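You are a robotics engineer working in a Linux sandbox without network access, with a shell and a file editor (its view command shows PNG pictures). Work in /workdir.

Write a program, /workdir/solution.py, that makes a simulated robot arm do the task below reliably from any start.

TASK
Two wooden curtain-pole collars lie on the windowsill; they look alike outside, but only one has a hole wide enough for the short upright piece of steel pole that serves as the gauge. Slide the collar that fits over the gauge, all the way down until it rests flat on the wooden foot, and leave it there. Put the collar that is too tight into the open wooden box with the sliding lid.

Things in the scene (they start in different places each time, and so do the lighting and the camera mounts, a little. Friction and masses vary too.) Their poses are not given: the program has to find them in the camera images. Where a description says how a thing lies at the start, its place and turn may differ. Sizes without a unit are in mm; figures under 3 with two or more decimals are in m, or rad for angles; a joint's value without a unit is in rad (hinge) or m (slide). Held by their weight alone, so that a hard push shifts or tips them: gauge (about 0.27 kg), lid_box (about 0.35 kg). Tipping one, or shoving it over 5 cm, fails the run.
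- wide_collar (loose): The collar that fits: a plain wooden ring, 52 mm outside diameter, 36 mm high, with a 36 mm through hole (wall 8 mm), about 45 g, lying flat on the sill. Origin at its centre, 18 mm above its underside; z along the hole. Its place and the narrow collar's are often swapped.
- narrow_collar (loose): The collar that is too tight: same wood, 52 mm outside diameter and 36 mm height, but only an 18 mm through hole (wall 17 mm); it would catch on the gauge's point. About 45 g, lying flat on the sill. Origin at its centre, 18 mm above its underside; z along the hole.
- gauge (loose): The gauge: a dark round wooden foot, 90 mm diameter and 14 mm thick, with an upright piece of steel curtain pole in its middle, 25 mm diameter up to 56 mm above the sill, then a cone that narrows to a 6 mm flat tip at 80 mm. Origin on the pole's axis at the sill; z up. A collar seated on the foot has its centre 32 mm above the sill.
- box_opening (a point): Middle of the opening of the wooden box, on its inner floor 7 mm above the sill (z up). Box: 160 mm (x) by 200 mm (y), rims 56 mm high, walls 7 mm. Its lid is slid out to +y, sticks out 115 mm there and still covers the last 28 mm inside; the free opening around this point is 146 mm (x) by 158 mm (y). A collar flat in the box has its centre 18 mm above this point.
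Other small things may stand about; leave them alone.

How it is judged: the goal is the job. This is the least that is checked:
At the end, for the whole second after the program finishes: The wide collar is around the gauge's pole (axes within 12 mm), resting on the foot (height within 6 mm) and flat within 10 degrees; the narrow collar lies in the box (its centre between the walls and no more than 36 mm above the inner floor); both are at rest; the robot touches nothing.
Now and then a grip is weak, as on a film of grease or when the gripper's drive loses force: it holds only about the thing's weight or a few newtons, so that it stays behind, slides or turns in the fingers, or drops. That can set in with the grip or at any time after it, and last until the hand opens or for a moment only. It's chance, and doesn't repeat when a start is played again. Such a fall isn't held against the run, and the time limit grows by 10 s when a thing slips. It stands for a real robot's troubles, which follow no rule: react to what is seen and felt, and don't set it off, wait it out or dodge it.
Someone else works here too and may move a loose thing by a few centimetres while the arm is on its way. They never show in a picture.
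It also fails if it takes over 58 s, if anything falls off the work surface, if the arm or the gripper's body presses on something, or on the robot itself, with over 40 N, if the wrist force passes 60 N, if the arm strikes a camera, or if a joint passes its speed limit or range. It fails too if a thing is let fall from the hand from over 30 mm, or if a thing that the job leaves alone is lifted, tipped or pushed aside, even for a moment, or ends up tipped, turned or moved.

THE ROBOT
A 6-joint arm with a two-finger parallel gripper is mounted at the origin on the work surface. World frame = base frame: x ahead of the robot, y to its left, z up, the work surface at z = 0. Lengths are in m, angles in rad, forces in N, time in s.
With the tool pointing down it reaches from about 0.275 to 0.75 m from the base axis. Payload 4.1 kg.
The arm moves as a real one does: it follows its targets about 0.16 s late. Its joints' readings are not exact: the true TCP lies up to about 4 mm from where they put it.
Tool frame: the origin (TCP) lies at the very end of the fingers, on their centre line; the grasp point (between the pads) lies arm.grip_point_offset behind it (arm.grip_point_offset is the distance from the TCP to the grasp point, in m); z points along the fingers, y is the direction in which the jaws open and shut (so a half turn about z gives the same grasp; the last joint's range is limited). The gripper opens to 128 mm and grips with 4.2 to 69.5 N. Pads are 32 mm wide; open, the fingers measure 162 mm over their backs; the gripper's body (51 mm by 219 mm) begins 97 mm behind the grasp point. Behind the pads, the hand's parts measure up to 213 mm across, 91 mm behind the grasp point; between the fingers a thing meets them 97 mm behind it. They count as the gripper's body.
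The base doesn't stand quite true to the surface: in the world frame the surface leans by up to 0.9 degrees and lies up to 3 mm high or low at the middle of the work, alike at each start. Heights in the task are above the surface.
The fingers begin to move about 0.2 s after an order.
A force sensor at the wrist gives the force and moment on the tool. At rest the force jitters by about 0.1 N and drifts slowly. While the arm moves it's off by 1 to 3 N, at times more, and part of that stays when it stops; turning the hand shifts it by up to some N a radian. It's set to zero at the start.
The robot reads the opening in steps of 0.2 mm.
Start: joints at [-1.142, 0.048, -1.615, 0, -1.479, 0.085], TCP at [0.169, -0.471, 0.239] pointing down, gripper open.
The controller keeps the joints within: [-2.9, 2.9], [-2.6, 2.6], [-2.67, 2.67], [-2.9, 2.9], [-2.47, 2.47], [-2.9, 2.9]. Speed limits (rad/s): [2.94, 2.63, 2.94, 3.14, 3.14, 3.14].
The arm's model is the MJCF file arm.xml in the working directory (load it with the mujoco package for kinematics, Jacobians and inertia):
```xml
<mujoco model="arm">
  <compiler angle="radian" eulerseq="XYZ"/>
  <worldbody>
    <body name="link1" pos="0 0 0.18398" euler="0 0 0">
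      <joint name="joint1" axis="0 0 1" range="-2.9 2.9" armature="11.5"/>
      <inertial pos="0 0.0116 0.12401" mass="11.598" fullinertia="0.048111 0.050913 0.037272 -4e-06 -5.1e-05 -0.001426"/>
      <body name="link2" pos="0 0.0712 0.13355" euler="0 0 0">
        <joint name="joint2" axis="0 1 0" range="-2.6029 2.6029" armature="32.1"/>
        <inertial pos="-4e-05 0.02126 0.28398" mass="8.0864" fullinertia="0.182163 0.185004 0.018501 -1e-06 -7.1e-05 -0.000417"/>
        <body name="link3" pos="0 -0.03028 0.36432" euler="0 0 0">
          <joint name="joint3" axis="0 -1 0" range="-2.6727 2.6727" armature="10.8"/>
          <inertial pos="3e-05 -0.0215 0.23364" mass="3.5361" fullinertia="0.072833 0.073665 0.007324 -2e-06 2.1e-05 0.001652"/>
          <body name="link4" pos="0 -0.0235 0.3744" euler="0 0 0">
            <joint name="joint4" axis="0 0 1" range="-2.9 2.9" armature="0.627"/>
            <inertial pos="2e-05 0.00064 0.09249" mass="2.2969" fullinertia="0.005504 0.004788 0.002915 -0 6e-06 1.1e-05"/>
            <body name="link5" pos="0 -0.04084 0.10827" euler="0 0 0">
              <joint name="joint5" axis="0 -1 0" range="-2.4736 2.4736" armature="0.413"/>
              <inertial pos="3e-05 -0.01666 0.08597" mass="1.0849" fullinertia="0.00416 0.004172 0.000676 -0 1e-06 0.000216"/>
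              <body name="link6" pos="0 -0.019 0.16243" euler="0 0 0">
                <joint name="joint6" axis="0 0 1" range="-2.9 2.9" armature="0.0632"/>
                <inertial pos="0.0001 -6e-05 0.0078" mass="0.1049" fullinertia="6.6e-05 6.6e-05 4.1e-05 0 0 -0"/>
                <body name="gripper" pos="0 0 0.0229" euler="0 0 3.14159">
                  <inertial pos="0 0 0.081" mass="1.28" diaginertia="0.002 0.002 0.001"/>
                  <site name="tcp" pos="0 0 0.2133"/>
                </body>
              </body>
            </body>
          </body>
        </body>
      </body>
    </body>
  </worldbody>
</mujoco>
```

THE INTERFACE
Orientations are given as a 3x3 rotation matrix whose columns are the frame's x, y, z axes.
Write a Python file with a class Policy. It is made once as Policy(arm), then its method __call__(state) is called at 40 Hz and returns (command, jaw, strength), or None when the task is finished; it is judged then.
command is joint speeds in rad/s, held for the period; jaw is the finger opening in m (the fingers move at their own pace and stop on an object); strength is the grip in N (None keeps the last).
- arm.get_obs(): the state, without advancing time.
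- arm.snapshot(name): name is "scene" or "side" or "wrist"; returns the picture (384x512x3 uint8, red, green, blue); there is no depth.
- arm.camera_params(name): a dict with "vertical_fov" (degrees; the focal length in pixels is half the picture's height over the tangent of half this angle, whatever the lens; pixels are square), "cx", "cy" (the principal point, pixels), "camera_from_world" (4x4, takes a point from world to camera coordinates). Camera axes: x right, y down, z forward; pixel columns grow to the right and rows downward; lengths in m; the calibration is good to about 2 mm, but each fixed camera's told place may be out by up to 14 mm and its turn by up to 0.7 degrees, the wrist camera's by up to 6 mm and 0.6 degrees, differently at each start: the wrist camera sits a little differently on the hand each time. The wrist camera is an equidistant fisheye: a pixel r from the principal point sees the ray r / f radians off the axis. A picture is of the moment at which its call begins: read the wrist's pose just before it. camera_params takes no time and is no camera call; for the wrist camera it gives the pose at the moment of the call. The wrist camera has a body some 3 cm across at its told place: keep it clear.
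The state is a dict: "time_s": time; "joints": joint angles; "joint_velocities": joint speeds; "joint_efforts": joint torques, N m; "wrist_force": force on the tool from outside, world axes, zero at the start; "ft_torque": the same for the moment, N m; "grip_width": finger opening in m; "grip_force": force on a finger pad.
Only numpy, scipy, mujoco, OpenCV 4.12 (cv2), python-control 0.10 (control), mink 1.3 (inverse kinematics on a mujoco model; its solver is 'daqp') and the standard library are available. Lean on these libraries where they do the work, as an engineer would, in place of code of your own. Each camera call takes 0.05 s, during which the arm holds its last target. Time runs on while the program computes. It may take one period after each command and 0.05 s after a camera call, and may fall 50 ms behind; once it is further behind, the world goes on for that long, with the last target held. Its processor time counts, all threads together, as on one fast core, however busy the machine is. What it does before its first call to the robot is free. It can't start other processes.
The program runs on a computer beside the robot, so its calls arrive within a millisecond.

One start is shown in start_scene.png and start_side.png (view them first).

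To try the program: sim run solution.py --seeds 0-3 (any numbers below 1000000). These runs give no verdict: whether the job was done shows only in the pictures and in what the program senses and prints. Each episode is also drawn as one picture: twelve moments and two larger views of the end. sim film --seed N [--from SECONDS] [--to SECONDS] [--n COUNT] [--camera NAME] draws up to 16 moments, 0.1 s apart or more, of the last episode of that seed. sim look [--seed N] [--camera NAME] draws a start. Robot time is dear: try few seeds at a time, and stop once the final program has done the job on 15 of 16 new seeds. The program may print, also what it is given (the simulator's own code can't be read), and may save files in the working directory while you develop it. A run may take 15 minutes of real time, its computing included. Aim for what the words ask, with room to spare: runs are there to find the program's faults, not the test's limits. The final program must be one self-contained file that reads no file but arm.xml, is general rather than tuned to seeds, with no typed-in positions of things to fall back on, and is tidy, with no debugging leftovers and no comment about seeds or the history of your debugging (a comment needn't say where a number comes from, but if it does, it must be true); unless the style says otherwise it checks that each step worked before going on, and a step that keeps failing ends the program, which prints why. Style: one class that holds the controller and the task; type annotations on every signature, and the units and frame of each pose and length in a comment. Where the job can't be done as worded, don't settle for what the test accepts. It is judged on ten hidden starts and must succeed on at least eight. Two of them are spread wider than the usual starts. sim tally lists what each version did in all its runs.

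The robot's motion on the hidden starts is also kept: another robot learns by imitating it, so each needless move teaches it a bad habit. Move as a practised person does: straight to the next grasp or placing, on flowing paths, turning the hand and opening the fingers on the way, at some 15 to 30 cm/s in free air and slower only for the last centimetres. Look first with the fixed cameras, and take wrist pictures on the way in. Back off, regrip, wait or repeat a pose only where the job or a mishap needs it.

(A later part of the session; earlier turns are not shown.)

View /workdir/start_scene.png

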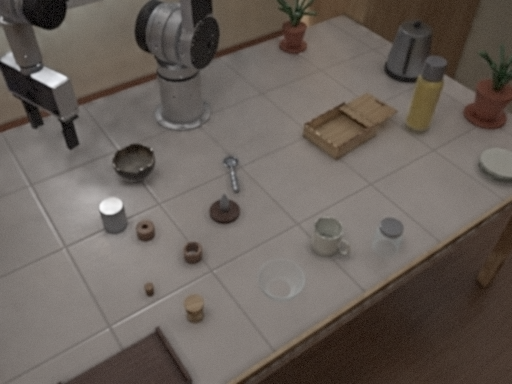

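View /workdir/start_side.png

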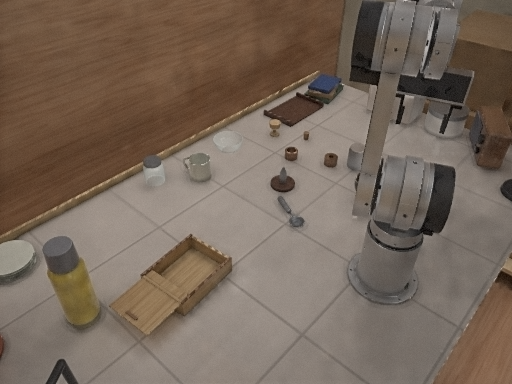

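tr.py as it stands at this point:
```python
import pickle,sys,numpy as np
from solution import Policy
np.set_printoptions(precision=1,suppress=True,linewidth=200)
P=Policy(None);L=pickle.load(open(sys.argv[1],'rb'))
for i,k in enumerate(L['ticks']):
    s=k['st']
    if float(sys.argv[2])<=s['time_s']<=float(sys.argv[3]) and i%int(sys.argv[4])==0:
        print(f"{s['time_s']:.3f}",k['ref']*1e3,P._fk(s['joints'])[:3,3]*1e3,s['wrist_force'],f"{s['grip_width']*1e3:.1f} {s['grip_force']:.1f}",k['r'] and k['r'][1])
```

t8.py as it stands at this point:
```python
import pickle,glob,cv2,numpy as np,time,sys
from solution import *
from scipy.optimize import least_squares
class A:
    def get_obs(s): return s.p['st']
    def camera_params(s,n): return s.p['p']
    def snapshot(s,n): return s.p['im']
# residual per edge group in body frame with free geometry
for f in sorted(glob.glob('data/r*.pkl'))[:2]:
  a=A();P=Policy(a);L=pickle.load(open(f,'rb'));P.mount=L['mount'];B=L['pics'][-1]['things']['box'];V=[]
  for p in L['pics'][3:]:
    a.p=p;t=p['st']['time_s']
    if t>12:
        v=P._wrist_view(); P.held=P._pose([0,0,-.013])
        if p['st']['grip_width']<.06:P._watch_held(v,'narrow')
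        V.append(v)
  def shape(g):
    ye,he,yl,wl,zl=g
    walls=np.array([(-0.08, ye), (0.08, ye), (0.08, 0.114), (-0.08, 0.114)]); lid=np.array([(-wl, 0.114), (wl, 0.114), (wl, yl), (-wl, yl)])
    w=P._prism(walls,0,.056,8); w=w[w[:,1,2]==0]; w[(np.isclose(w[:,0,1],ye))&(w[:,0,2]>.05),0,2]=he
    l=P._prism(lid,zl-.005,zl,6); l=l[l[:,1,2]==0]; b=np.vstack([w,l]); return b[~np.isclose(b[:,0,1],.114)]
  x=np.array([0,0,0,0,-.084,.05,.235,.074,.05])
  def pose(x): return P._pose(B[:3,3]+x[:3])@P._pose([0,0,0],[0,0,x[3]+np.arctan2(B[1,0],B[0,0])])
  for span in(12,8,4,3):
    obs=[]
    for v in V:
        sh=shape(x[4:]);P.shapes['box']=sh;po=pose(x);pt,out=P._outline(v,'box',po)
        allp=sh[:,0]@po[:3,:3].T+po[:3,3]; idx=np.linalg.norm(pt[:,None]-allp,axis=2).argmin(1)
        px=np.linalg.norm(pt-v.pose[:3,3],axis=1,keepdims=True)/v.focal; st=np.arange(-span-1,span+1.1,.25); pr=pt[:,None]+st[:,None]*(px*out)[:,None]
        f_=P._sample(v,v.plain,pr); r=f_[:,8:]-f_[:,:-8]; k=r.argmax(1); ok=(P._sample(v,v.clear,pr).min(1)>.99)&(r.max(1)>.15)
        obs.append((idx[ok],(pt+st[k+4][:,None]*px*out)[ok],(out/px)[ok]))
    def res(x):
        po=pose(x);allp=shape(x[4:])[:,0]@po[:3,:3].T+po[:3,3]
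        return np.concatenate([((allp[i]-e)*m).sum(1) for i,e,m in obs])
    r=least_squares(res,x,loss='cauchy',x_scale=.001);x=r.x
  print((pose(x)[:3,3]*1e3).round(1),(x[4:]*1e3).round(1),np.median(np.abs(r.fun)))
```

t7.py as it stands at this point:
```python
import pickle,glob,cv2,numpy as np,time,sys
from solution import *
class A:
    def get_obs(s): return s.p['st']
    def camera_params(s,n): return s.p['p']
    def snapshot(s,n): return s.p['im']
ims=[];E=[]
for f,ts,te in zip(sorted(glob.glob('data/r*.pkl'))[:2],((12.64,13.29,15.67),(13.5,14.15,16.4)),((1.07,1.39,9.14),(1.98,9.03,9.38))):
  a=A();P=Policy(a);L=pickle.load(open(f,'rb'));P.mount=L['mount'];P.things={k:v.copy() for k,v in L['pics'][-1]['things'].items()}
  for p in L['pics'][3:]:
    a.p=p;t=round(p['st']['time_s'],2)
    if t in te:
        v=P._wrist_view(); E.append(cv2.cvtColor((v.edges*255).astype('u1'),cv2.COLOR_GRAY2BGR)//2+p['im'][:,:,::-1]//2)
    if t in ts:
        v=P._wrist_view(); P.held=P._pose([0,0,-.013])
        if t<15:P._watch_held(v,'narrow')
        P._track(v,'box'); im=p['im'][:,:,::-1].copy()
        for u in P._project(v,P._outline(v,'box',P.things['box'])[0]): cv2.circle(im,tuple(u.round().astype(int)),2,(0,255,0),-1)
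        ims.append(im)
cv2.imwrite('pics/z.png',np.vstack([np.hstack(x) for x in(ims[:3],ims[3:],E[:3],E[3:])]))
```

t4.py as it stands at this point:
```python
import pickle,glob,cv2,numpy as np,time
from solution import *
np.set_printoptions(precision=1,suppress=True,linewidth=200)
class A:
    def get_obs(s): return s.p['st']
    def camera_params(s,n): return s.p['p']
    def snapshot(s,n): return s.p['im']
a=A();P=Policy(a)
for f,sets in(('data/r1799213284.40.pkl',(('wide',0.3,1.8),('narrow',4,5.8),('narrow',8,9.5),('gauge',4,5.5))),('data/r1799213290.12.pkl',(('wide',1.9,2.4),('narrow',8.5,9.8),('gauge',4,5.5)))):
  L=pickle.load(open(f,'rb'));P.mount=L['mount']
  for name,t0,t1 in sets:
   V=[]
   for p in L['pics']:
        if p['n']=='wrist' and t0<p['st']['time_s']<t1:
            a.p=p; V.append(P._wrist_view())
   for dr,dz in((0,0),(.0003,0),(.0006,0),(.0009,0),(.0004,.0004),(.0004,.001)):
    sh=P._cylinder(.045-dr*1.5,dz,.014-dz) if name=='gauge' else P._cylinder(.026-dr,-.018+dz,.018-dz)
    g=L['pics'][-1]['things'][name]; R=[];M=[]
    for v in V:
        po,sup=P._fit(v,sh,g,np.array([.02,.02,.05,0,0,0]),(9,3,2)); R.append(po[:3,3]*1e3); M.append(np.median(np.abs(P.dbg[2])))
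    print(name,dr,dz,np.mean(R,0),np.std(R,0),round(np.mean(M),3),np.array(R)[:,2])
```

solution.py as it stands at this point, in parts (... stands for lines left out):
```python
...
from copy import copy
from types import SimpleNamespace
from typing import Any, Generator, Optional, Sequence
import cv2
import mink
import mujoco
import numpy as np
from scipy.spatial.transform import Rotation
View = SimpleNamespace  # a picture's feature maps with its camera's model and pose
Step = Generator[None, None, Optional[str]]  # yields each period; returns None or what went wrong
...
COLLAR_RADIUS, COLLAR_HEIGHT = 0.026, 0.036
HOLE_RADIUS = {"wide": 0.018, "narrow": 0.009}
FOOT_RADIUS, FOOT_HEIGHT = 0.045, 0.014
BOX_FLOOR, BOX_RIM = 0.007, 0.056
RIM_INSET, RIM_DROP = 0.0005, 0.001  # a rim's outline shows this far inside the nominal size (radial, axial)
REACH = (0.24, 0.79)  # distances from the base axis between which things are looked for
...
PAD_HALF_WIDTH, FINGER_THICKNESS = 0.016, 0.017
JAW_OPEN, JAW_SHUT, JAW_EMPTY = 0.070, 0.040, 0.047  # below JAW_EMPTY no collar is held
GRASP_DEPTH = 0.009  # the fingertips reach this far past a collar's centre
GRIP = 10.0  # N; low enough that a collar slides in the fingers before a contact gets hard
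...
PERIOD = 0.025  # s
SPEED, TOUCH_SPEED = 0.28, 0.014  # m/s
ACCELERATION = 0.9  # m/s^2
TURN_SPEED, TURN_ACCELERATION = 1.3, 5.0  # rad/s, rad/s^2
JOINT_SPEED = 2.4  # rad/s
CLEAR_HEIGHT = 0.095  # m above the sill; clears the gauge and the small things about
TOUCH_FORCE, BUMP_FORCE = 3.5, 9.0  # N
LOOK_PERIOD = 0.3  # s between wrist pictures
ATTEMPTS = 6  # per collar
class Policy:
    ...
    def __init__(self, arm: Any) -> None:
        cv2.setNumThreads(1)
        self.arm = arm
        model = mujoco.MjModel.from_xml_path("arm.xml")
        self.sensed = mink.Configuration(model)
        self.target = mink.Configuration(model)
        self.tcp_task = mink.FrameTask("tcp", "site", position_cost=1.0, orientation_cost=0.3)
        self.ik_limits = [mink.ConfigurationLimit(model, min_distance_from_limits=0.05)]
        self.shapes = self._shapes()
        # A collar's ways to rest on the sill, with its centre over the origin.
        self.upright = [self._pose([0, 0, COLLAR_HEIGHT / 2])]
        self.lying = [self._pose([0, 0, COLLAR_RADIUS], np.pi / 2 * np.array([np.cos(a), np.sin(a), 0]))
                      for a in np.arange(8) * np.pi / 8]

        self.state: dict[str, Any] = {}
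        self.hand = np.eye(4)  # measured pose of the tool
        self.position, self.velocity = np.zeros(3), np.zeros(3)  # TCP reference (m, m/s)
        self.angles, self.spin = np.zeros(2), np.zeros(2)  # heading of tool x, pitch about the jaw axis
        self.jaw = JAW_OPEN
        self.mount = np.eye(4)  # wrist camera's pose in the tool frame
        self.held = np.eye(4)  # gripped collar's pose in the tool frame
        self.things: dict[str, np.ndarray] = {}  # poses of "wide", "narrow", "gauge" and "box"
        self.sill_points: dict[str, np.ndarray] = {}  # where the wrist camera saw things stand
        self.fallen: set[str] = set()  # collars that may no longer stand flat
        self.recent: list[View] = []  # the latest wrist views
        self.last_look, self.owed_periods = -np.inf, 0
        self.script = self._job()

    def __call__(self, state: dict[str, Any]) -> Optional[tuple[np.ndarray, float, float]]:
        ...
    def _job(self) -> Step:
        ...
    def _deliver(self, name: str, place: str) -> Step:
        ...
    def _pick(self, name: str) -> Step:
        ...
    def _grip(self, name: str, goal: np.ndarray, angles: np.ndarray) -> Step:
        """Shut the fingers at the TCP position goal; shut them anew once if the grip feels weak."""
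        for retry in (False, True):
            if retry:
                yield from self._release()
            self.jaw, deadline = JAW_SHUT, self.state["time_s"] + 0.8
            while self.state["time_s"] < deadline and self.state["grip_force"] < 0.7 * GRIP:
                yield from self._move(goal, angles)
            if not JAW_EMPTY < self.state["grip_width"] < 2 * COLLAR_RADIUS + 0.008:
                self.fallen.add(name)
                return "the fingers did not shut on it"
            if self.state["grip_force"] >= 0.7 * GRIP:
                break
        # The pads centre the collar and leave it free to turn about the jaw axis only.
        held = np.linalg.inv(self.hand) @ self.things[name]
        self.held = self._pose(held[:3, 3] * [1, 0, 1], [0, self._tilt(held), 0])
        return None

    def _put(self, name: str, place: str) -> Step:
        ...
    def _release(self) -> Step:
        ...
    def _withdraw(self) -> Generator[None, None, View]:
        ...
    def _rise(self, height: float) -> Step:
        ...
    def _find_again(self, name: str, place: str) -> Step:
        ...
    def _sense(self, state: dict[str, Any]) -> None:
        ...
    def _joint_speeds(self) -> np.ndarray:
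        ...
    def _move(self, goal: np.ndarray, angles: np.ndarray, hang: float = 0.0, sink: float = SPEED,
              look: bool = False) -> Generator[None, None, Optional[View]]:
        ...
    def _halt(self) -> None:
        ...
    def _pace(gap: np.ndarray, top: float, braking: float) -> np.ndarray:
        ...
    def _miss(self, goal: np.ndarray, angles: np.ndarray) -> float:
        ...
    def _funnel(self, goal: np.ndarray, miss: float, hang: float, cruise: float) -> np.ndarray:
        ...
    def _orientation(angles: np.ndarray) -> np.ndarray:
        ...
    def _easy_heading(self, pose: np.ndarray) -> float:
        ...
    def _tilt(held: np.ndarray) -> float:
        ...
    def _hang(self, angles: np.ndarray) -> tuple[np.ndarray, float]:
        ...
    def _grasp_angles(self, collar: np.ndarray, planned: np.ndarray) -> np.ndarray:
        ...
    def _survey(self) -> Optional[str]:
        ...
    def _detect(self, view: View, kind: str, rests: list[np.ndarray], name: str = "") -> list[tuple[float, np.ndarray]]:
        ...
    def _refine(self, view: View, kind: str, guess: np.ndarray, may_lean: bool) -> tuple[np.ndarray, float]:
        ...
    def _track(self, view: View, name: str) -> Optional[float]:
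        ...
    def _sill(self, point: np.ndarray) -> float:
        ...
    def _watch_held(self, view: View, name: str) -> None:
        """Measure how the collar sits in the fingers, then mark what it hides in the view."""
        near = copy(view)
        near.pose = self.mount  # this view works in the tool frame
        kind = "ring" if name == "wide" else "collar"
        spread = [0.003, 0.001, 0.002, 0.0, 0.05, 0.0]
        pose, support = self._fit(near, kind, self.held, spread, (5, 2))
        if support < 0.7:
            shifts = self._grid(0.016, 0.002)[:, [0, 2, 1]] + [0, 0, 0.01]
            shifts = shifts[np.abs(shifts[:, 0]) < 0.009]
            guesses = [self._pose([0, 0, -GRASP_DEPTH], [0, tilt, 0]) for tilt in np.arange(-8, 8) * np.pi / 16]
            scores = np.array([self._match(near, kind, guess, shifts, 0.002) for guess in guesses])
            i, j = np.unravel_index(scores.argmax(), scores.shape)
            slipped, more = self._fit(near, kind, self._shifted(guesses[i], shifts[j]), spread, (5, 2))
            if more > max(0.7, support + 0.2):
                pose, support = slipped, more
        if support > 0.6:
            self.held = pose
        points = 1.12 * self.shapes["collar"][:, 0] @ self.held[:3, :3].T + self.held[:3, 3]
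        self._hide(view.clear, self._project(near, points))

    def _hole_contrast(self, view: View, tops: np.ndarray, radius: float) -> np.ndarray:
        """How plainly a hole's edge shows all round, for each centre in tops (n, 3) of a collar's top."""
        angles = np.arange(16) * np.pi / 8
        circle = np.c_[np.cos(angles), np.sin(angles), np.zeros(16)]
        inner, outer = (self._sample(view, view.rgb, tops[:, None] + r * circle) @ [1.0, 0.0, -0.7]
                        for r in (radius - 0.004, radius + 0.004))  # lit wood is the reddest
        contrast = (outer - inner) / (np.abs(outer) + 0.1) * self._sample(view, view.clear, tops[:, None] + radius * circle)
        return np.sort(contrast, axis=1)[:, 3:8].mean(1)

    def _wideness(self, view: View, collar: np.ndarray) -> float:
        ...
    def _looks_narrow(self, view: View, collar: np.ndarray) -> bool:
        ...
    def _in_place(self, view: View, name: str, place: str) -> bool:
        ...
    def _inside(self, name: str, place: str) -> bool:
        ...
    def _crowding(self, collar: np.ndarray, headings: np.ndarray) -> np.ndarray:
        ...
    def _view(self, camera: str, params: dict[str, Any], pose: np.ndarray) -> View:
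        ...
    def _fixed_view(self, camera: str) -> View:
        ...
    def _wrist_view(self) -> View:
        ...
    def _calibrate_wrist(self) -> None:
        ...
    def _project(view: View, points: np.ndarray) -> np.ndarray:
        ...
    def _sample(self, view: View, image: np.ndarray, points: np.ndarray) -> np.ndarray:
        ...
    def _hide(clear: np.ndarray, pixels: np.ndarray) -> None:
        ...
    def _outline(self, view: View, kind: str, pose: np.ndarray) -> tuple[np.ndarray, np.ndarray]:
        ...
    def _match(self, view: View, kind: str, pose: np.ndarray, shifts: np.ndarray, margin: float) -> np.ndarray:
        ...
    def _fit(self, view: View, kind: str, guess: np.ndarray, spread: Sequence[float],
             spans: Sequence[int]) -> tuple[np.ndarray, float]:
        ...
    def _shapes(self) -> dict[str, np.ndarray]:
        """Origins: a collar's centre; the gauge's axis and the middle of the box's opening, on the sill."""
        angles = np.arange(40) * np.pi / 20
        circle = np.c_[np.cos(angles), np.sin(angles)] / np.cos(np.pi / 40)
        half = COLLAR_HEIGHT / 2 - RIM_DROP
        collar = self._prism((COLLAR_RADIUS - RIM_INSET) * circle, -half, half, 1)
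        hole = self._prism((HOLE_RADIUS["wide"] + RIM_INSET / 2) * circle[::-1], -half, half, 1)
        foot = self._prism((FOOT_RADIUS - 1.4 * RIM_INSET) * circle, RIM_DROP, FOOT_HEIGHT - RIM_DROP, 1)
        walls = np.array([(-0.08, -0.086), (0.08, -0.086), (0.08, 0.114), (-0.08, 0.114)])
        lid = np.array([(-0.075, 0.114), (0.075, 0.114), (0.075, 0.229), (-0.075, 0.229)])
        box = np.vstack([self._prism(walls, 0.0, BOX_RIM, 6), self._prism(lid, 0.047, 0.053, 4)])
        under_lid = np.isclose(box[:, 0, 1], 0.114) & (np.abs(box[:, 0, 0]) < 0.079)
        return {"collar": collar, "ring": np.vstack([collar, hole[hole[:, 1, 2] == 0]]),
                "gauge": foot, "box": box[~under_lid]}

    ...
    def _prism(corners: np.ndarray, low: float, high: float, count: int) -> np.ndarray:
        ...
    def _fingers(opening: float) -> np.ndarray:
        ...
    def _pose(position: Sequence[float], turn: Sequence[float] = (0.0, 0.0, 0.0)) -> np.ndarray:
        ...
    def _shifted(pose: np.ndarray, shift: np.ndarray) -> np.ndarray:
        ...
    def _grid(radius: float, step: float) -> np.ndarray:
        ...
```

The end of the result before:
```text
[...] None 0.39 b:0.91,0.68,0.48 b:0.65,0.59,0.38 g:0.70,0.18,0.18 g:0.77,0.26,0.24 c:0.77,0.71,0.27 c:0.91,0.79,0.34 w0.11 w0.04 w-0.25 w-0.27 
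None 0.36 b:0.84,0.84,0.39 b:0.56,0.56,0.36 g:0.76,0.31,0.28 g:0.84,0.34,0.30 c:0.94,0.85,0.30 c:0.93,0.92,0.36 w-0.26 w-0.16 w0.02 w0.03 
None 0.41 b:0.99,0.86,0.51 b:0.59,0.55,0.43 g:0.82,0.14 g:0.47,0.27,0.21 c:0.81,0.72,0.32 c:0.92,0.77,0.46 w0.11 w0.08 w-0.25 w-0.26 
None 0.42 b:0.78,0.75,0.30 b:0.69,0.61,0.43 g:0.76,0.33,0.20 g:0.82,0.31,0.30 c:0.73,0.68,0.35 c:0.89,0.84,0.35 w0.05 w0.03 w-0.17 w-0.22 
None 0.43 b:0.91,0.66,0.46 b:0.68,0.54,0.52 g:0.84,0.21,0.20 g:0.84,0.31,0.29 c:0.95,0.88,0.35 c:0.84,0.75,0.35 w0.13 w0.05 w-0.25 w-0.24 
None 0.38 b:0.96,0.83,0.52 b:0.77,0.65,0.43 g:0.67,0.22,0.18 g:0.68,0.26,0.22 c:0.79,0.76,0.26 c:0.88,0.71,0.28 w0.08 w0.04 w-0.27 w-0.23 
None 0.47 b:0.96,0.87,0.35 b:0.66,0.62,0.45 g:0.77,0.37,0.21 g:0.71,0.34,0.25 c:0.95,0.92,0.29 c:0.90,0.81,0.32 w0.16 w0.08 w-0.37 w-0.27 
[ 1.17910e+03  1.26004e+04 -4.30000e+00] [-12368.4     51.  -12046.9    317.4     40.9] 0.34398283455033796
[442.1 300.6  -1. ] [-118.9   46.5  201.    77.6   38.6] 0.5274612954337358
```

```bash
cd /workdir; sed -i 's/    ye,he,yl,wl,zl=g/    ye,he,yl,wl,zl=g; ye=-.084/' t8.py; python3 t8.py
python3 - <<'E'
s=open('solution.py').read()
a=s.index("        walls = np.array([(-0.08"); b=s.index('        return {"collar": collar')
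s=s[:a]+'''        walls = self._prism(np.array([(-0.08, -0.084), (0.08, -0.084), (0.08, 0.114), (-0.08, 0.114)]), 0.0, BOX_RIM, 6)
        lid = self._prism(np.array([(-0.076, 0.114), (0.076, 0.114), (0.076, 0.236), (-0.076, 0.236)]), 0.036, 0.041, 4)
        box = np.vstack([walls, lid])
        box[(box[:, 2, 1] < -0.5) & (box[:, 3, 2] > 0.5), 0, 2] = 0.048  # the end wall is lower than the sides
        under_lid = np.isclose(box[:, 0, 1], 0.114) & (np.abs(box[:, 0, 0]) < 0.079)
'''+s[b:]
a=s.index("        inner, outer = (self._sample(view, view.rgb"); b=s.index("        return np.sort(contrast")
s=s[:a]+'''        inner, outer = (self._sample(view, view.rgb, tops[:, None] + r * circle) @ [1.0, 0.0, -0.45]
                        for r in (radius - 0.004, radius + 0.004))  # the top is lighter and redder than the hole
        clear = self._sample(view, view.clear, tops[:, None] + radius * circle)
        contrast = clear * (outer - inner) / (np.abs(outer) + 0.05)
'''+s[b:]
s=s.replace('''        if support > 0.6:
            self.held = pose
''','''        # A busy background biases the fit a little: a poorer fit only counts if it shows a slip.
        shifted = np.linalg.norm((pose - self.held)[:3, 3]) > 0.004 or abs(self._tilt(pose) - self._tilt(self.held)) > 0.1
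        if support > 0.6 and (shifted or support > self.held_support - 0.05):
            self.held, self.held_support = pose, support
''')
s=s.replace('''        self.things: dict''','''        self.held_support = 0.0  # how well a picture bore that pose out
        self.things: dict''')
s=s.replace('''[0, self._tilt(held), 0])
''','''[0, self._tilt(held), 0])
        self.held_support = 0.0
''')
open('solution.py','w').write(s)
E
OMP_NUM_THREADS=1 python3 t6.py | grep -E 'box|7\.[248]|8.0|gauge' | cut -c1-150
cat >> devlog.py <<'E'
    def _track(s, view, name):
        m=_Base._track(s,view,name); s.log.setdefault('txt',[]).append(f"{s.state['time_s']:.2f} {name} {m and round(m*1e3,1)} {(s.things[name][:3,3]*1e3).round(1)} ax {s.things[name][:3,2].round(2)} hand {(s.hand[:3,3]*1e3).round()} ang {np.degrees(s.angles).round()} held {(s.held[:3,3]*1e3).round(1)} {np.degrees(s._tilt(s.held)):.1f} {s.held_support:.2f}"); return m
    def _in_place(s, view, name, place):
        o=s._hole_contrast; v=[]
        def h(*a): r=o(*a); v.append(r.max()); return r
        s._hole_contrast=h; r=_Base._in_place(s,view,name,place); del s._hole_contrast
        print(f"{s.state['time_s']:.2f} in_place {name} {np.round(v,2)} {r}"); return r
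    def _halt(s):
        print(f"{s.state['time_s']:.2f} halt: ref-hand {(s.position-s.hand[:3,3])[2]*1e3:.1f} bottom over sill {((s.hand@s.held)[2,3]-.018-s._sill(s.position))*1e3:.1f}"); _Base._halt(s)
E
cat solution.py devlog.py > dev.py; sim run dev.py --seeds 3-6
```

```text
[550.9 331.5  -2.1] [ -0.4  47.8 232.7  72.6  45.6] 0.44428392700856834
[432.4 267.3  -2.4] [1.922862e+05 4.900000e+01 2.318000e+02 7.260000e+01 4.620000e+01] 0.579877036580648
0.74 16ms wide 0.8 [ 417.8 -443.2   20.2] [0.94] w 0.26 0 0 0 0 0 0 0 0 0 0 0 0 0 0 0 0 0 0 [0.0, 0.0]
1.72 20ms wide 0.6 [ 417.2 -445.9   24. ] [0.88] w 0.46 0 0 0 0 0 0 0 0 0 0 0 0 0 0 0 0 0 0 [0.0, 0.0]
3.19 26ms gauge None [471.7  45.8  -0. ] [0.69, 0.58, 0.0] held [  0.9   0.4 -14.2] -0.5 [0.0, 0.0]
4.72 10ms gauge 11.8 [460.   44.1   2.8] [0.98, 0.9] held [  0.8   0.2 -14.7] -0.0 [0.07, 0.0]
5.07 9ms gauge 1.6 [460.9  45.4   1.5] [1.0, 0.9] held [  0.8   0.1 -14.8] 0.0 [0.09, 0.0]
5.42 9ms gauge 1.3 [462.1  46.1   0.9] [0.96, 0.95] held [  0.8   0.2 -14.8] 0.1 [0.12, 0.0]
5.74 9ms gauge 1.1 [463.2  46.1   0.7] [0.81, 0.92] held [  0.8   0.2 -14.8] 0.1 [0.03, 0.05]
6.09 9ms gauge 0.5 [463.4  46.5   1.1] [0.79, 0.91] held [  0.8   0.2 -14.8] 0.1 [0.0, 0.04]
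7.47 14ms narrow None [ 491.2 -161.9   18. ] [0.0] w 0.00 0 0 0 0 0 0 0 0 0 0 0 0 0 0 0 0 0 0 [0.33, 0.0]
8.04 15ms narrow 12.2 [ 503.2 -163.7   20.9] [1.0] w 0.00 0 0 0 0 0 0 0 0 0 0 0 0 0 0 0 0 0 0 [0.42, 0.03]
8.79 17ms narrow 1.2 [ 501.3 -164.    20.6] [0.83] w -0.48 0 0 0 0 0 0 0 0 0 0 0 0 0 0 0 0 0 0 [0.15, 0.0]
10.74 6ms box None [563.  329.9  -0. ] [0.81, 0.0] held [  0.   0. -10.] 0.0 [0.0, 0.0]
12.29 7ms box 13.3 [549.9 331.6  -1.9] [0.85, 1.0] held [  0.   0. -10.] 0.0 [0.0, 0.21]
12.64 7ms box 0.9 [550.4 332.2  -0.8] [0.85, 0.96] held [  0.   0. -10.] 0.0 [0.0, 0.24]
12.97 21ms box 0.3 [550.7 332.2  -1.6] [0.69, 0.81, 1.0] held [  0.   0. -10.] 0.0 [0.0, 0.23]
13.29 6ms box 0.6 [551.2 331.8  -1.7] [0.81, 0.95] held [  0.   0. -10.] 0.0 [0.0, 0.23]
13.64 6ms box 0.2 [551.4 331.8  -2.4] [0.81, 0.94] held [  0.   0. -10.] 0.0 [0.0, 0.17]
15.09 4ms box None [551.4 331.8  -2.4] [0.0]  [0.0, 0.32]
15.67 5ms box 0.4 [551.3 331.4  -2.3] [0.93]  [0.0, 0.33]
3.90 12ms gauge None [528.5 -33.2  -0. ] [0.91, 0.0] held [  0.2   0.4 -13.7] -0.8 [0.0, 0.0]
4.60 9ms gauge 20.5 [532.  -53.3   4.4] [1.0, 1.0] held [ -0.1   0.2 -13.7] 0.1 [0.0, 0.0]
4.92 9ms gauge 1.8 [532.1 -51.6   2.3] [1.0, 0.9] held [ -0.1   0.2 -13.7] 0.1 [0.02, 0.0]
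5.28 11ms gauge 1.7 [533.7 -51.2   1.7] [1.0, 0.91] held [ -0.1   0.2 -13.7] 0.1 [0.09, 0.0]
5.62 9ms gauge 0.6 [534.2 -51.2   2.5] [0.88, 1.0] held [ -0.1   0.2 -13.7] 0.1 [0.01, 0.0]
5.97 9ms gauge 0.4 [534.7 -51.1   3.2] [0.72, 1.0] held [ -0.1   0.2 -13.7] 0.1 [0.0, 0.0]
7.28 14ms narrow None [ 384.  -352.7   18. ] [0.0] w 0.00 0 0 0 0 0 0 0 0 0 0 0 0 0 0 0 0 0 0 [0.25, 0.0]
7.85 15ms narrow None [ 384.  -352.7   18. ] [0.0] w 0.00 0 0 0 0 0 0 0 0 0 0 0 0 0 0 0 0 0 0 [0.3, 0.0]
11.05 5ms box None [429. 285.  -0.] [0.96, 0.0] held [ -0.1   0.5 -12.3] 2.4 [0.0, 0.0]
13.15 7ms box 17.9 [430.7 267.1  -0.4] [1.0, 1.0] held [ -0.2   0.6 -12.2] 3.0 [0.37, 0.1]
13.50 6ms box 1.5 [431.4 268.4  -2.2] [1.0, 1.0] held [ -0.3   0.5 -12. ] 2.7 [0.31, 0.1]
13.82 7ms box 1.3 [432.2 267.5  -1.9] [1.0, 1.0] held [ -0.1   0.5 -12.3] 2.5 [0.0, 0.09]
14.15 7ms box 1.5 [432.5 266.   -2.4] [0.96, 0.94] held [ -0.2   0.5 -12.2] 2.7 [0.0, 0.09]
15.82 6ms box None [432.5 266.   -2.4] [0.38]  [0.0, 0.35]
16.40 5ms box 0.2 [432.5 265.8  -1.2] [0.94]  [0.0, 0.41]
seed 3: ran (16.25 s, 0.35 s of it while the program computed)
  peaks (forces smoothed over 0.04 s; joint_speed as a share of its limit): {'wrist_N': 16.68, 'joint_speed': 0.26}; upsets: ['wide_collar was moved 25 mm at 1.4 s']
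  printed:
    6.50 halt: ref-hand -2.8 bottom over sill 12.8
    7.12 in_place wide [0.15] False
    7.1 s, wide collar: it is not seen on the gauge after letting go.
    7.47 in_place wide [0.25] True
    13.93 halt: ref-hand -2.7 bottom over sill 1.4
    14.57 in_place narrow [0.24] False
    14.6 s, narrow collar: it is not seen on the box after letting go.
    14.90 in_place narrow [0.31] True
    Done: both collars are in place.
    data/r1799213804.00.pkl
seed 4: ran (16.85 s, 0.35 s of it while the program computed)
  peaks (forces smoothed over 0.04 s; joint_speed as a share of its limit): {'wrist_N': 15.4, 'joint_speed': 0.27}
  printed:
    7.28 halt: ref-hand -2.7 bottom over sill 10.0
    7.90 in_place wide [0.19] False
    7.9 s, wide collar: it is not seen on the gauge after letting go.
    8.25 in_place wide [0.28] True
    14.50 halt: ref-hand -2.7 bottom over sill 1.2
    15.15 in_place narrow [0.22] False
    15.2 s, narrow collar: it is not seen on the box after letting go.
    15.50 in_place narrow [0.28] True
    Done: both collars are in place.
    data/r1799213804.89.pkl
seed 5: ran (15.67 s, 0.27 s of it while the program computed)
  peaks (forces smoothed over 0.04 s; joint_speed as a share of its limit): {'wrist_N': 17.67, 'joint_speed': 0.26}
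  printed:
    6.54 halt: ref-hand -2.8 bottom over sill 12.5
    7.17 in_place wide [0.38] True
    13.37 halt: ref-hand -2.7 bottom over sill 0.3
    14.04 in_place narrow [0.57] True
    Done: both collars are in place.
    data/r1799213803.61.pkl
seed 6: ran (16.27 s, 0.29 s of it while the program computed)
  peaks (forces smoothed over 0.04 s; joint_speed as a share of its limit): {'wrist_N': 17.78, 'joint_speed': 0.26}
  printed:
    7.14 halt: ref-hand -2.9 bottom over sill 14.6
    7.74 in_place wide [0.31] True
    13.99 halt: ref-hand -2.7 bottom over sill 0.2
    14.64 in_place narrow [0.53] True
    Done: both collars are in place.
    data/r1799213806.70.pkl
seed 3 drawn, picture: /workdir/pics/film_18_3.png
seed 4 drawn, picture: /workdir/pics/film_18_4.png
seed 5 drawn, picture: /workdir/pics/film_18_5.png
seed 6 drawn, picture: /workdir/pics/film_18_6.png
4 run
```

```bash
cd /workdir; cat > lg.py <<'E'
import pickle,sys
for f in sys.argv[1:]:
    print(f); print('\n'.join(pickle.load(open(f,'rb'))['txt']))
E
python3 lg.py data/r1799213804.00.pkl data/r1799213804.89.pkl; python3 tr.py data/r1799213804.89.pkl 13.3 16 2
python3 - <<'E'
import pickle,cv2,numpy as np
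rows=[]
for f,ts in (('r1799213804.00',(7.12,7.47,14.57,14.9)),('r1799213804.89',(7.9,8.25,15.15,15.5)),('r1799213803.61',(7.17,7.5,14.04,14.04))):
    L=pickle.load(open(f'data/{f}.pkl','rb'))
    rows.append(np.hstack([cv2.resize(min(L['pics'],key=lambda p:abs(p['st']['time_s']-t))['im'][110:320,190:400,::-1],None,fx=2,fy=2) for t in ts]))
cv2.imwrite('pics/z.png',np.vstack(rows))
E
```

View /workdir/pics/z.png

```text
data/r1799213804.00.pkl
1.15 wide 18.3 [ 419.3 -139.5   18.1] ax [0. 0. 1.] hand [ 223. -404.  186.] ang [-49.   0.] held [0. 0. 0.] 0.0 0.00
1.48 wide 23.9 [ 407.  -119.    17.7] ax [0. 0. 1.] hand [ 277. -335.  164.] ang [-48.   0.] held [0. 0. 0.] 0.0 0.00
1.82 wide 1.7 [ 407.6 -120.6   18.5] ax [0. 0. 1.] hand [ 330. -255.  152.] ang [-48.   0.] held [0. 0. 0.] 0.0 0.00
2.15 wide 1.5 [ 408.5 -121.8   19.4] ax [0. 0. 1.] hand [ 373. -180.  133.] ang [-48.   0.] held [0. 0. 0.] 0.0 0.00
2.48 wide 0.7 [ 409.2 -122.    19.4] ax [0. 0. 1.] hand [ 400. -136.  112.] ang [-42.   0.] held [0. 0. 0.] 0.0 0.00
2.83 wide 0.4 [ 409.5 -122.    19.8] ax [0. 0. 1.] hand [ 407. -121.   83.] ang [-52.   0.] held [0. 0. 0.] 0.0 0.00
3.17 wide 0.2 [ 409.7 -122.1   20.3] ax [0. 0. 1.] hand [ 413. -123.   76.] ang [-62.   0.] held [0. 0. 0.] 0.0 0.00
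4.40 gauge 12.7 [513.9 -87.8   1.6] ax [0. 0. 1.] hand [ 408. -122.   55.] ang [-63.   0.] held [-2.   0.3 -5.6] 0.1 0.96
4.75 gauge 0.4 [513.5 -88.    1.3] ax [0. 0. 1.] hand [ 435. -116.  126.] ang [-47.   0.] held [-1.6  0.3 -6.7] 0.2 1.00
5.10 gauge 0.8 [513.4 -88.8   2.3] ax [0. 0. 1.] hand [494. -96. 126.] ang [-40.   0.] held [-1.6  0.3 -6.7] 0.2 1.00
7.80 narrow 14.8 [ 544.7 -258.4   21. ] ax [0. 0. 1.] hand [ 516. -101.  120.] ang [-39.   0.] held [-1.6  0.3 -6.7] 0.2 1.00
8.15 narrow 1.2 [ 543.7 -257.7   21.5] ax [0. 0. 1.] hand [ 536. -183.  137.] ang [-39.   0.] held [-1.6  0.3 -6.7] 0.2 1.00
8.50 narrow 0.4 [ 543.4 -257.5   21.5] ax [0. 0. 1.] hand [ 542. -240.  112.] ang [-39.   0.] held [-1.6  0.3 -6.7] 0.2 1.00
8.82 narrow 0.0 [ 543.4 -257.5   21.5] ax [0. 0. 1.] hand [ 545. -257.   68.] ang [-39.   0.] held [-1.6  0.3 -6.7] 0.2 1.00
11.28 box 10.4 [538.9 308.9  -1.2] ax [0. 0. 1.] hand [547.  18. 140.] ang [0. 0.] held [-1.3  0.5 -7. ] 1.2 0.96
11.62 box 0.9 [539.2 309.7  -3. ] ax [0. 0. 1.] hand [547. 116. 140.] ang [0. 0.] held [-1.3  0.5 -7. ] 1.3 1.00
11.95 box 0.4 [539.2 310.1  -3.3] ax [0. 0. 1.] hand [545. 207. 136.] ang [0. 0.] held [-1.2  0.4 -7. ] 1.3 1.00
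12.28 box 1.4 [540.4 309.4  -1.9] ax [0. 0. 1.] hand [543. 277. 128.] ang [0. 0.] held [-1.2  0.4 -7. ] 1.3 1.00
12.62 box 0.3 [540.6 309.6  -1.8] ax [0. 0. 1.] hand [544. 309.  99.] ang [0. 0.] held [-1.2  0.4 -7. ] 1.3 1.00
data/r1799213804.89.pkl
1.35 wide 17.8 [ 604.3 -278.8   18.1] ax [0. 0. 1.] hand [ 293. -410.  170.] ang [-53.   0.] held [0. 0. 0.] 0.0 0.00
1.70 wide 1.8 [ 604.3 -280.5   19.8] ax [0. 0. 1.] hand [ 382. -371.  161.] ang [-53.   0.] held [0. 0. 0.] 0.0 0.00
2.02 wide 1.1 [ 604.1 -281.7   21.3] ax [0. 0. 1.] hand [ 466. -337.  153.] ang [-53.   0.] held [0. 0. 0.] 0.0 0.00
2.35 wide 1.4 [ 604.4 -283.1   23.2] ax [0. 0. 1.] hand [ 545. -305.  133.] ang [-53.   0.] held [0. 0. 0.] 0.0 0.00
2.70 wide 1.1 [ 605.5 -283.2   23.2] ax [0. 0. 1.] hand [ 593. -287.  109.] ang [-53.   0.] held [0. 0. 0.] 0.0 0.00
4.80 gauge None [531.7  72.3   0. ] ax [0. 0. 1.] hand [ 587. -184.  146.] ang [-23.   0.] held [-1.4  0.2 -6.1] 0.6 1.00
5.15 gauge 21.7 [547.4  57.3   3.6] ax [0. 0. 1.] hand [567. -88. 144.] ang [-21.   0.] held [-1.4  0.2 -5.9] 0.5 0.98
5.50 gauge 1.8 [547.8  59.    1.9] ax [0. 0. 1.] hand [554.   2. 137.] ang [-21.   0.] held [-1.4  0.2 -5.9] 0.5 0.98
5.85 gauge 0.9 [548.5  59.7   2.9] ax [0. 0. 1.] hand [552.  48. 117.] ang [-21.   0.] held [-1.4  0.2 -5.9] 0.5 0.98
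8.57 narrow 22.8 [ 518.4 -157.8   21.1] ax [0. 0. 1.] hand [546.  48. 120.] ang [-21.   0.] held [-1.4  0.2 -5.9] 0.5 0.98
8.90 narrow 0.9 [ 517.5 -157.4   21.2] ax [0. 0. 1.] hand [537. -27. 147.] ang [-21.   0.] held [-1.4  0.2 -5.9] 0.5 0.98
9.25 narrow 0.9 [ 516.7 -157.1   20.9] ax [0. 0. 1.] hand [ 524. -112.  129.] ang [-21.   0.] held [-1.4  0.2 -5.9] 0.5 0.98
9.57 narrow 0.7 [ 516.3 -156.5   20.8] ax [0. 0. 1.] hand [ 520. -150.  103.] ang [-21.   0.] held [-1.4  0.2 -5.9] 0.5 0.98
11.95 box 20.9 [482.7 321.7  -1.5] ax [0. 0. 1.] hand [498.  40. 141.] ang [7. 0.] held [-1.1  0.3 -6.3] 0.1 1.00
12.28 box 2.0 [481.7 323.5  -4.3] ax [0. 0. 1.] hand [492. 130. 141.] ang [7. 0.] held [-1.   0.3 -6.4] 0.4 1.00
12.62 box 1.7 [483.4 323.4  -4. ] ax [0. 0. 1.] hand [489. 228. 135.] ang [7. 0.] held [-1.   0.3 -6.4] 0.4 1.00
12.95 box 1.3 [484.6 322.8  -3. ] ax [0. 0. 1.] hand [486. 295. 127.] ang [7. 0.] held [-1.   0.3 -6.4] 0.4 1.00
13.28 box 0.3 [484.8 322.6  -2.2] ax [0. 0. 1.] hand [488. 323.  97.] ang [7. 0.] held [-1.   0.3 -6.4] 0.4 1.00
Traceback (most recent call last):
  File "/workdir/tr.py", line 8, in <module>
    print(f"{s['time_s']:.3f}",k['ref']*1e3,P._fk(s['joints'])[:3,3]*1e3,s['wrist_force'],f"{s['grip_width']*1e3:.1f} {s['grip_force']:.1f}",k['r'] and k['r'][1])
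                                            ^^^^^
AttributeError: 'Policy' object has no attribute '_fk'
```

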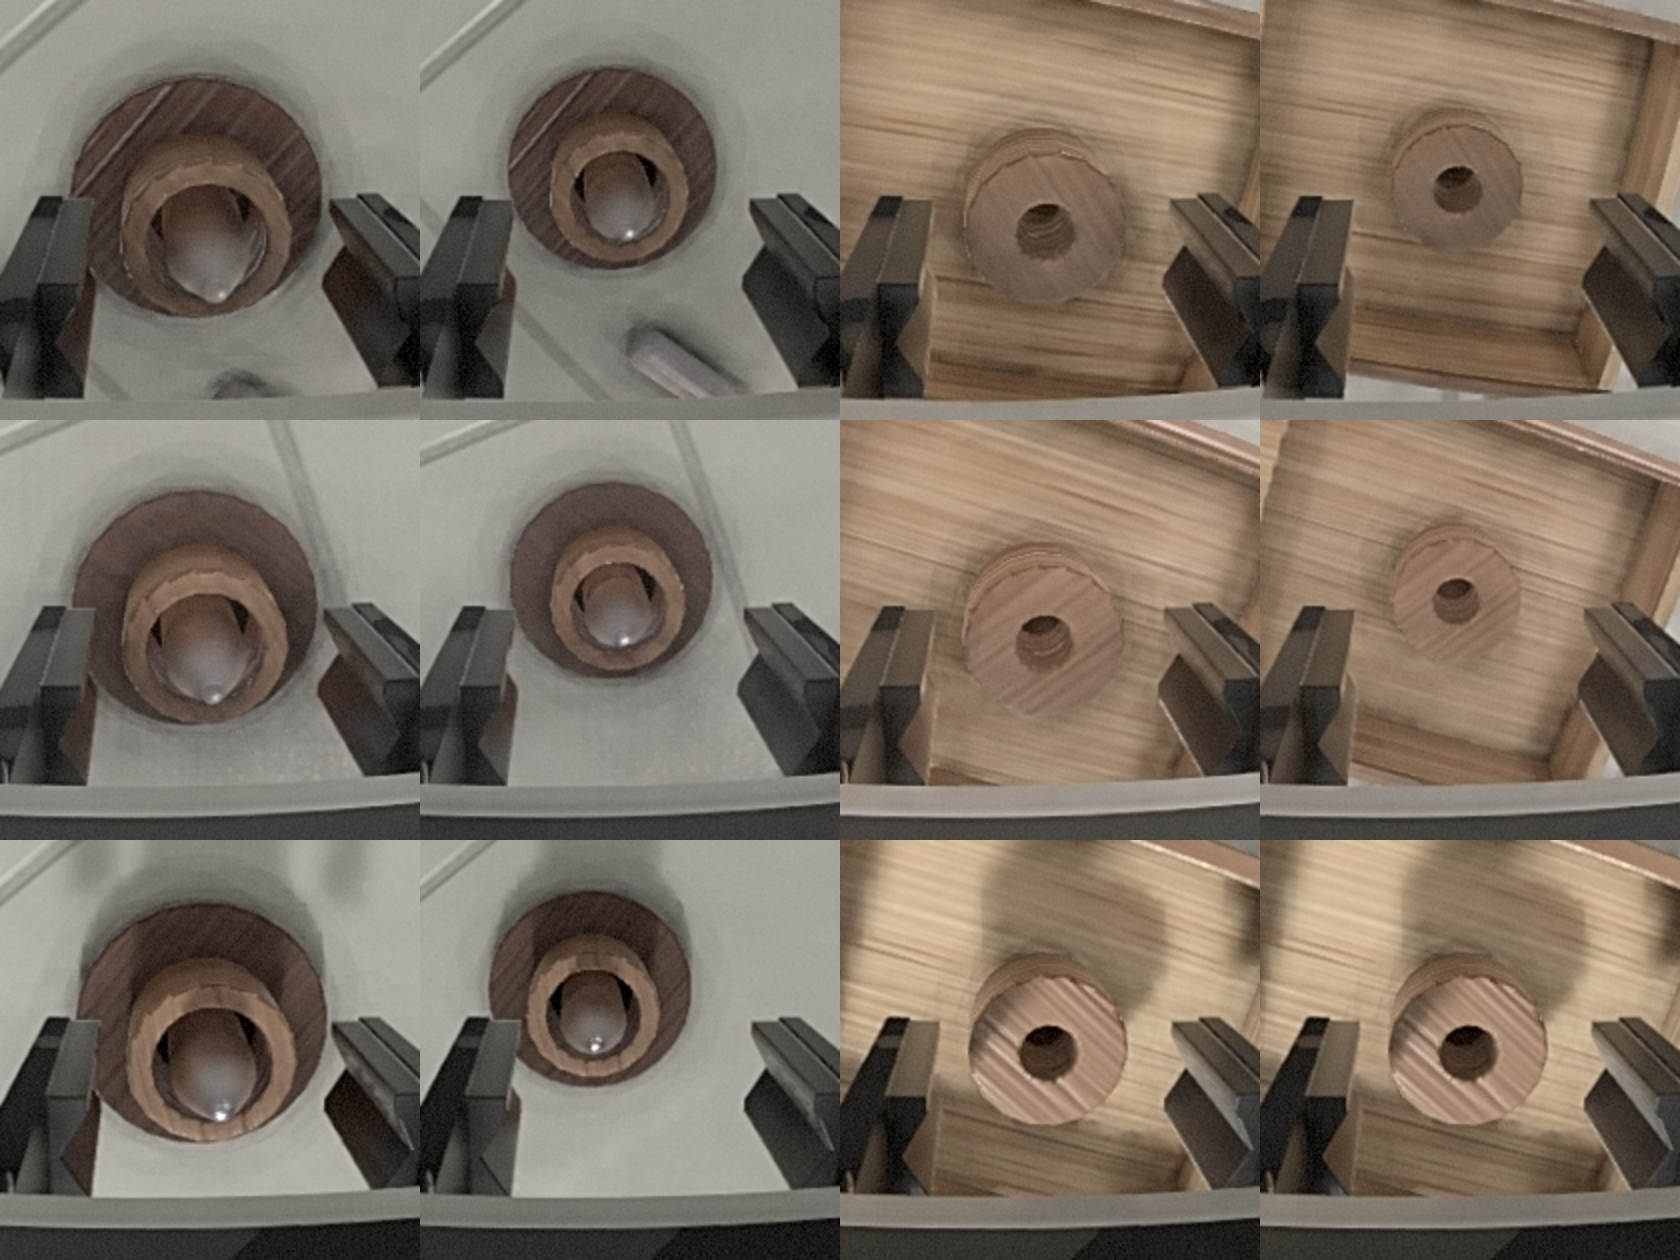

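```bash
cd /workdir; python3 - <<'E'
s=open('solution.py').read()
s=s.replace("(-0.076, 0.114), (0.076, 0.114), (0.076, 0.236), (-0.076, 0.236)]), 0.036, 0.041, 4)","(-0.073, 0.114), (0.073, 0.114), (0.073, 0.232), (-0.073, 0.232)]), 0.041, 0.046, 4)")
open('solution.py','w').write(s)
s=open('tr.py').read().replace("P._fk(s['joints'])[:3,3]","(P._sense(s) or P.hand)[:3,3]");open('tr.py','w').write(s)
E
cat > com.py <<'E'
import pickle,glob,cv2,numpy as np,time,sys
from solution import *
np.set_printoptions(precision=2,suppress=True,linewidth=220)
class A:
    def get_obs(s): return s.p['st']
    def camera_params(s,n): return s.p['p']
    def snapshot(s,n): return s.p['im']
def load(f):
    a=A();P=Policy(a);L=pickle.load(open(f,'rb'));P.mount=L['mount'];P.things={k:v.copy() for k,v in L['pics'][-1]['things'].items()}
    return a,P,L
E
cat > t9.py <<'E'
from com import *
ang=np.arange(16)*np.pi/8; c=np.c_[np.cos(ang),np.sin(ang),0*ang]
R={}
for f in sorted(glob.glob('data/r*.pkl')):
  a,P,L=load(f);stage=0;was=False
  for p in L['pics'][3:]:
    if p['n']!='wrist':continue
    a.p=p;held=p['st']['grip_width']<.06
    if held!=was: stage+=1;was=held;P.held=P._pose([0,0,-.01])
    v=P._wrist_view()
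    if held:P._watch_held(v,'wide' if stage==1 else 'narrow')
    for n,pl,fl,pa,st in(('wide','gauge',.014,.008,2),('narrow','box',.007,.056,4)):
        d=np.linalg.norm((P.hand-P.things[pl])[:2,3]); tr=stage>=st
        if d>(.04 if tr else .2): continue
        tops=(P._grid(pa,.002)+[0,0,fl+.036])@P.things[pl][:3,:3].T+P.things[pl][:3,3]; r=HOLE_RADIUS[n]; o=[]
        cl=P._sample(v,v.clear,tops[:,None]+r*c)
        for w,dr in((-.45,.004),(-.45,.0025),(0,.0025),(-.7,.0025)):
            i,ou=(P._sample(v,v.rgb,tops[:,None]+x*c)@[1,0,w] for x in(r-dr,r+dr)); s=np.sort(cl*(ou-i)/(abs(ou)+.05),1)
            o+=[s[:,3:8].mean(1).max(),s[:,1:8].mean(1).max(),s.mean(1).max()]
        R.setdefault((n,tr),[]).append([P.hand[2,3]]+o)
for k,v in R.items():
    v=np.array(v);print(k,len(v)); print(v if k[1] else np.sort(v,0)[-3:])
E
python3 t9.py
cat > t10.py <<'E'
from com import *
ims=[]
for f,ts,name in(('data/r1799213804.00.pkl',(2.15,2.48),'wide'),('data/r1799213290.12.pkl',(9.03,9.38),'narrow'),('data/r1799213284.40.pkl',(1.07,1.39),'wide')):
  a,P,L=load(f)
  for k,p in enumerate(L['pics']):
    if k<3: continue
    a.p=p;v=P._wrist_view()
    if round(p['st']['time_s'],2) in ts:
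        col=L['pics'][k+1]['things'][name]; im=p['im'][:,:,::-1].copy()
        print(' '.join(str(int(c*9.9)) for c in P._crowding(col,np.radians(np.arange(-90,90,10)))))
        b,r=np.arange(72)*np.pi/36,np.arange(.035,.072,.003)
        top=P._sample(v,v.rgb,(col[:3,3]*[1,1,0]+P._grid(.15,.0006).reshape(501,501,3)))[:,:,::-1]; top=np.clip(top*120,0,255).astype('u1').copy()
        for sh in [(0,0),(.05,0),(-.05,0),(0,.05),(0,-.05),(.04,.04),(-.04,.04),(.04,-.04),(-.04,-.04)]:
            c2=col.copy();c2[:2,3]+=sh;P._crowding(c2,np.zeros(1)); so=P.dbg[2]
            for i,j in zip(*np.where(so>.15)):
                cv2.circle(top,(int(250+(sh[0]+r[i]*np.cos(b[j]))/.0006),int(250+(sh[1]+r[i]*np.sin(b[j]))/.0006)),2 if sh==(0,0) else 1,(0,int(255*(1-so[i,j])),255),-1)
        ims.append(top)
cv2.imwrite('pics/z.png',np.vstack([np.hstack(ims[0::2]),np.hstack(ims[1::2])]))
E
python3 t10.py
```

View /workdir/pics/z.png

```text
('wide', False) 33
[[0.15 0.13 0.09 0.17 0.1  0.06 0.14 0.1  0.06 0.14 0.1  0.08 0.13]
 [0.15 0.14 0.09 0.17 0.1  0.07 0.15 0.1  0.07 0.15 0.1  0.08 0.13]
 [0.16 0.15 0.12 0.17 0.11 0.08 0.15 0.11 0.07 0.16 0.11 0.09 0.15]]
('wide', True) 17
[[0.02 0.32 0.29 0.37 0.25 0.21 0.33 0.26 0.21 0.32 0.25 0.21 0.33]
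 [0.08 0.39 0.37 0.44 0.4  0.35 0.44 0.4  0.36 0.44 0.4  0.34 0.44]
 [0.09 0.35 0.31 0.43 0.41 0.35 0.45 0.4  0.34 0.45 0.4  0.34 0.44]
 [0.13 0.44 0.41 0.46 0.47 0.44 0.52 0.47 0.44 0.52 0.47 0.44 0.51]
 [0.02 0.22 0.15 0.29 0.29 0.24 0.31 0.32 0.23 0.3  0.26 0.25 0.32]
 [0.08 0.25 0.22 0.32 0.33 0.31 0.4  0.32 0.31 0.43 0.31 0.29 0.38]
 [0.05 0.38 0.34 0.47 0.49 0.43 0.49 0.51 0.43 0.5  0.46 0.42 0.49]
 [0.11 0.4  0.37 0.46 0.47 0.45 0.53 0.48 0.46 0.55 0.45 0.42 0.51]
 [0.05 0.15 0.11 0.23 0.15 0.1  0.21 0.1  0.03 0.17 0.21 0.18 0.25]
 [0.1  0.25 0.2  0.31 0.29 0.28 0.34 0.29 0.26 0.34 0.3  0.28 0.35]
 [0.12 0.22 0.2  0.28 0.3  0.28 0.34 0.29 0.25 0.34 0.31 0.3  0.34]
 [0.14 0.   0.   0.   0.   0.   0.   0.   0.   0.   0.   0.   0.  ]
 [0.05 0.19 0.12 0.24 0.25 0.23 0.27 0.24 0.2  0.27 0.26 0.24 0.29]
 [0.1  0.28 0.26 0.31 0.27 0.27 0.33 0.28 0.27 0.34 0.29 0.28 0.34]
 [0.12 0.27 0.26 0.33 0.3  0.29 0.36 0.3  0.28 0.36 0.31 0.29 0.37]
 [0.05 0.31 0.27 0.37 0.36 0.33 0.4  0.36 0.31 0.41 0.37 0.33 0.39]
 [0.11 0.35 0.32 0.44 0.47 0.43 0.51 0.5  0.46 0.53 0.43 0.4  0.48]]
('narrow', False) 22
[[0.15 0.22 0.17 0.26 0.14 0.11 0.18 0.14 0.12 0.19 0.12 0.11 0.17]
 [0.16 0.24 0.2  0.28 0.15 0.12 0.19 0.16 0.13 0.2  0.13 0.11 0.18]
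 [0.16 0.24 0.22 0.34 0.16 0.13 0.28 0.17 0.14 0.3  0.15 0.12 0.27]]
('narrow', True) 10
[[0.01 0.31 0.28 0.4  0.29 0.27 0.38 0.35 0.33 0.43 0.23 0.22 0.33]
 [0.07 0.33 0.31 0.41 0.3  0.29 0.37 0.33 0.33 0.41 0.26 0.25 0.34]
 [0.01 0.37 0.35 0.43 0.32 0.29 0.36 0.37 0.35 0.43 0.27 0.23 0.3 ]
 [0.07 0.41 0.39 0.51 0.36 0.34 0.46 0.41 0.39 0.52 0.31 0.29 0.4 ]
 [0.05 0.57 0.57 0.64 0.55 0.54 0.64 0.61 0.6  0.69 0.49 0.47 0.57]
 [0.05 0.24 0.23 0.32 0.24 0.23 0.31 0.3  0.29 0.37 0.18 0.17 0.25]
 [0.1  0.31 0.3  0.44 0.27 0.25 0.36 0.33 0.3  0.42 0.22 0.2  0.3 ]
 [0.05 0.22 0.21 0.33 0.23 0.22 0.32 0.28 0.26 0.37 0.18 0.17 0.26]
 [0.1  0.28 0.25 0.37 0.25 0.23 0.34 0.29 0.27 0.39 0.2  0.19 0.29]
 [0.05 0.53 0.52 0.54 0.51 0.5  0.53 0.57 0.56 0.6  0.45 0.43 0.47]]
2 2 2 2 2 1 2 2 2 2 2 2 2 1 1 2 2 2
0 0 0 1 1 2 3 3 3 3 3 3 3 2 1 0 0 0
0 0 0 0 0 0 0 0 0 0 0 0 0 0 0 0 0 0
0 0 0 0 0 0 0 0 0 0 0 0 0 0 0 0 0 0
0 0 0 0 0 0 0 0 0 0 0 0 0 0 0 0 0 0
0 0 0 0 0 0 0 0 0 0 0 0 0 0 0 0 0 0
```

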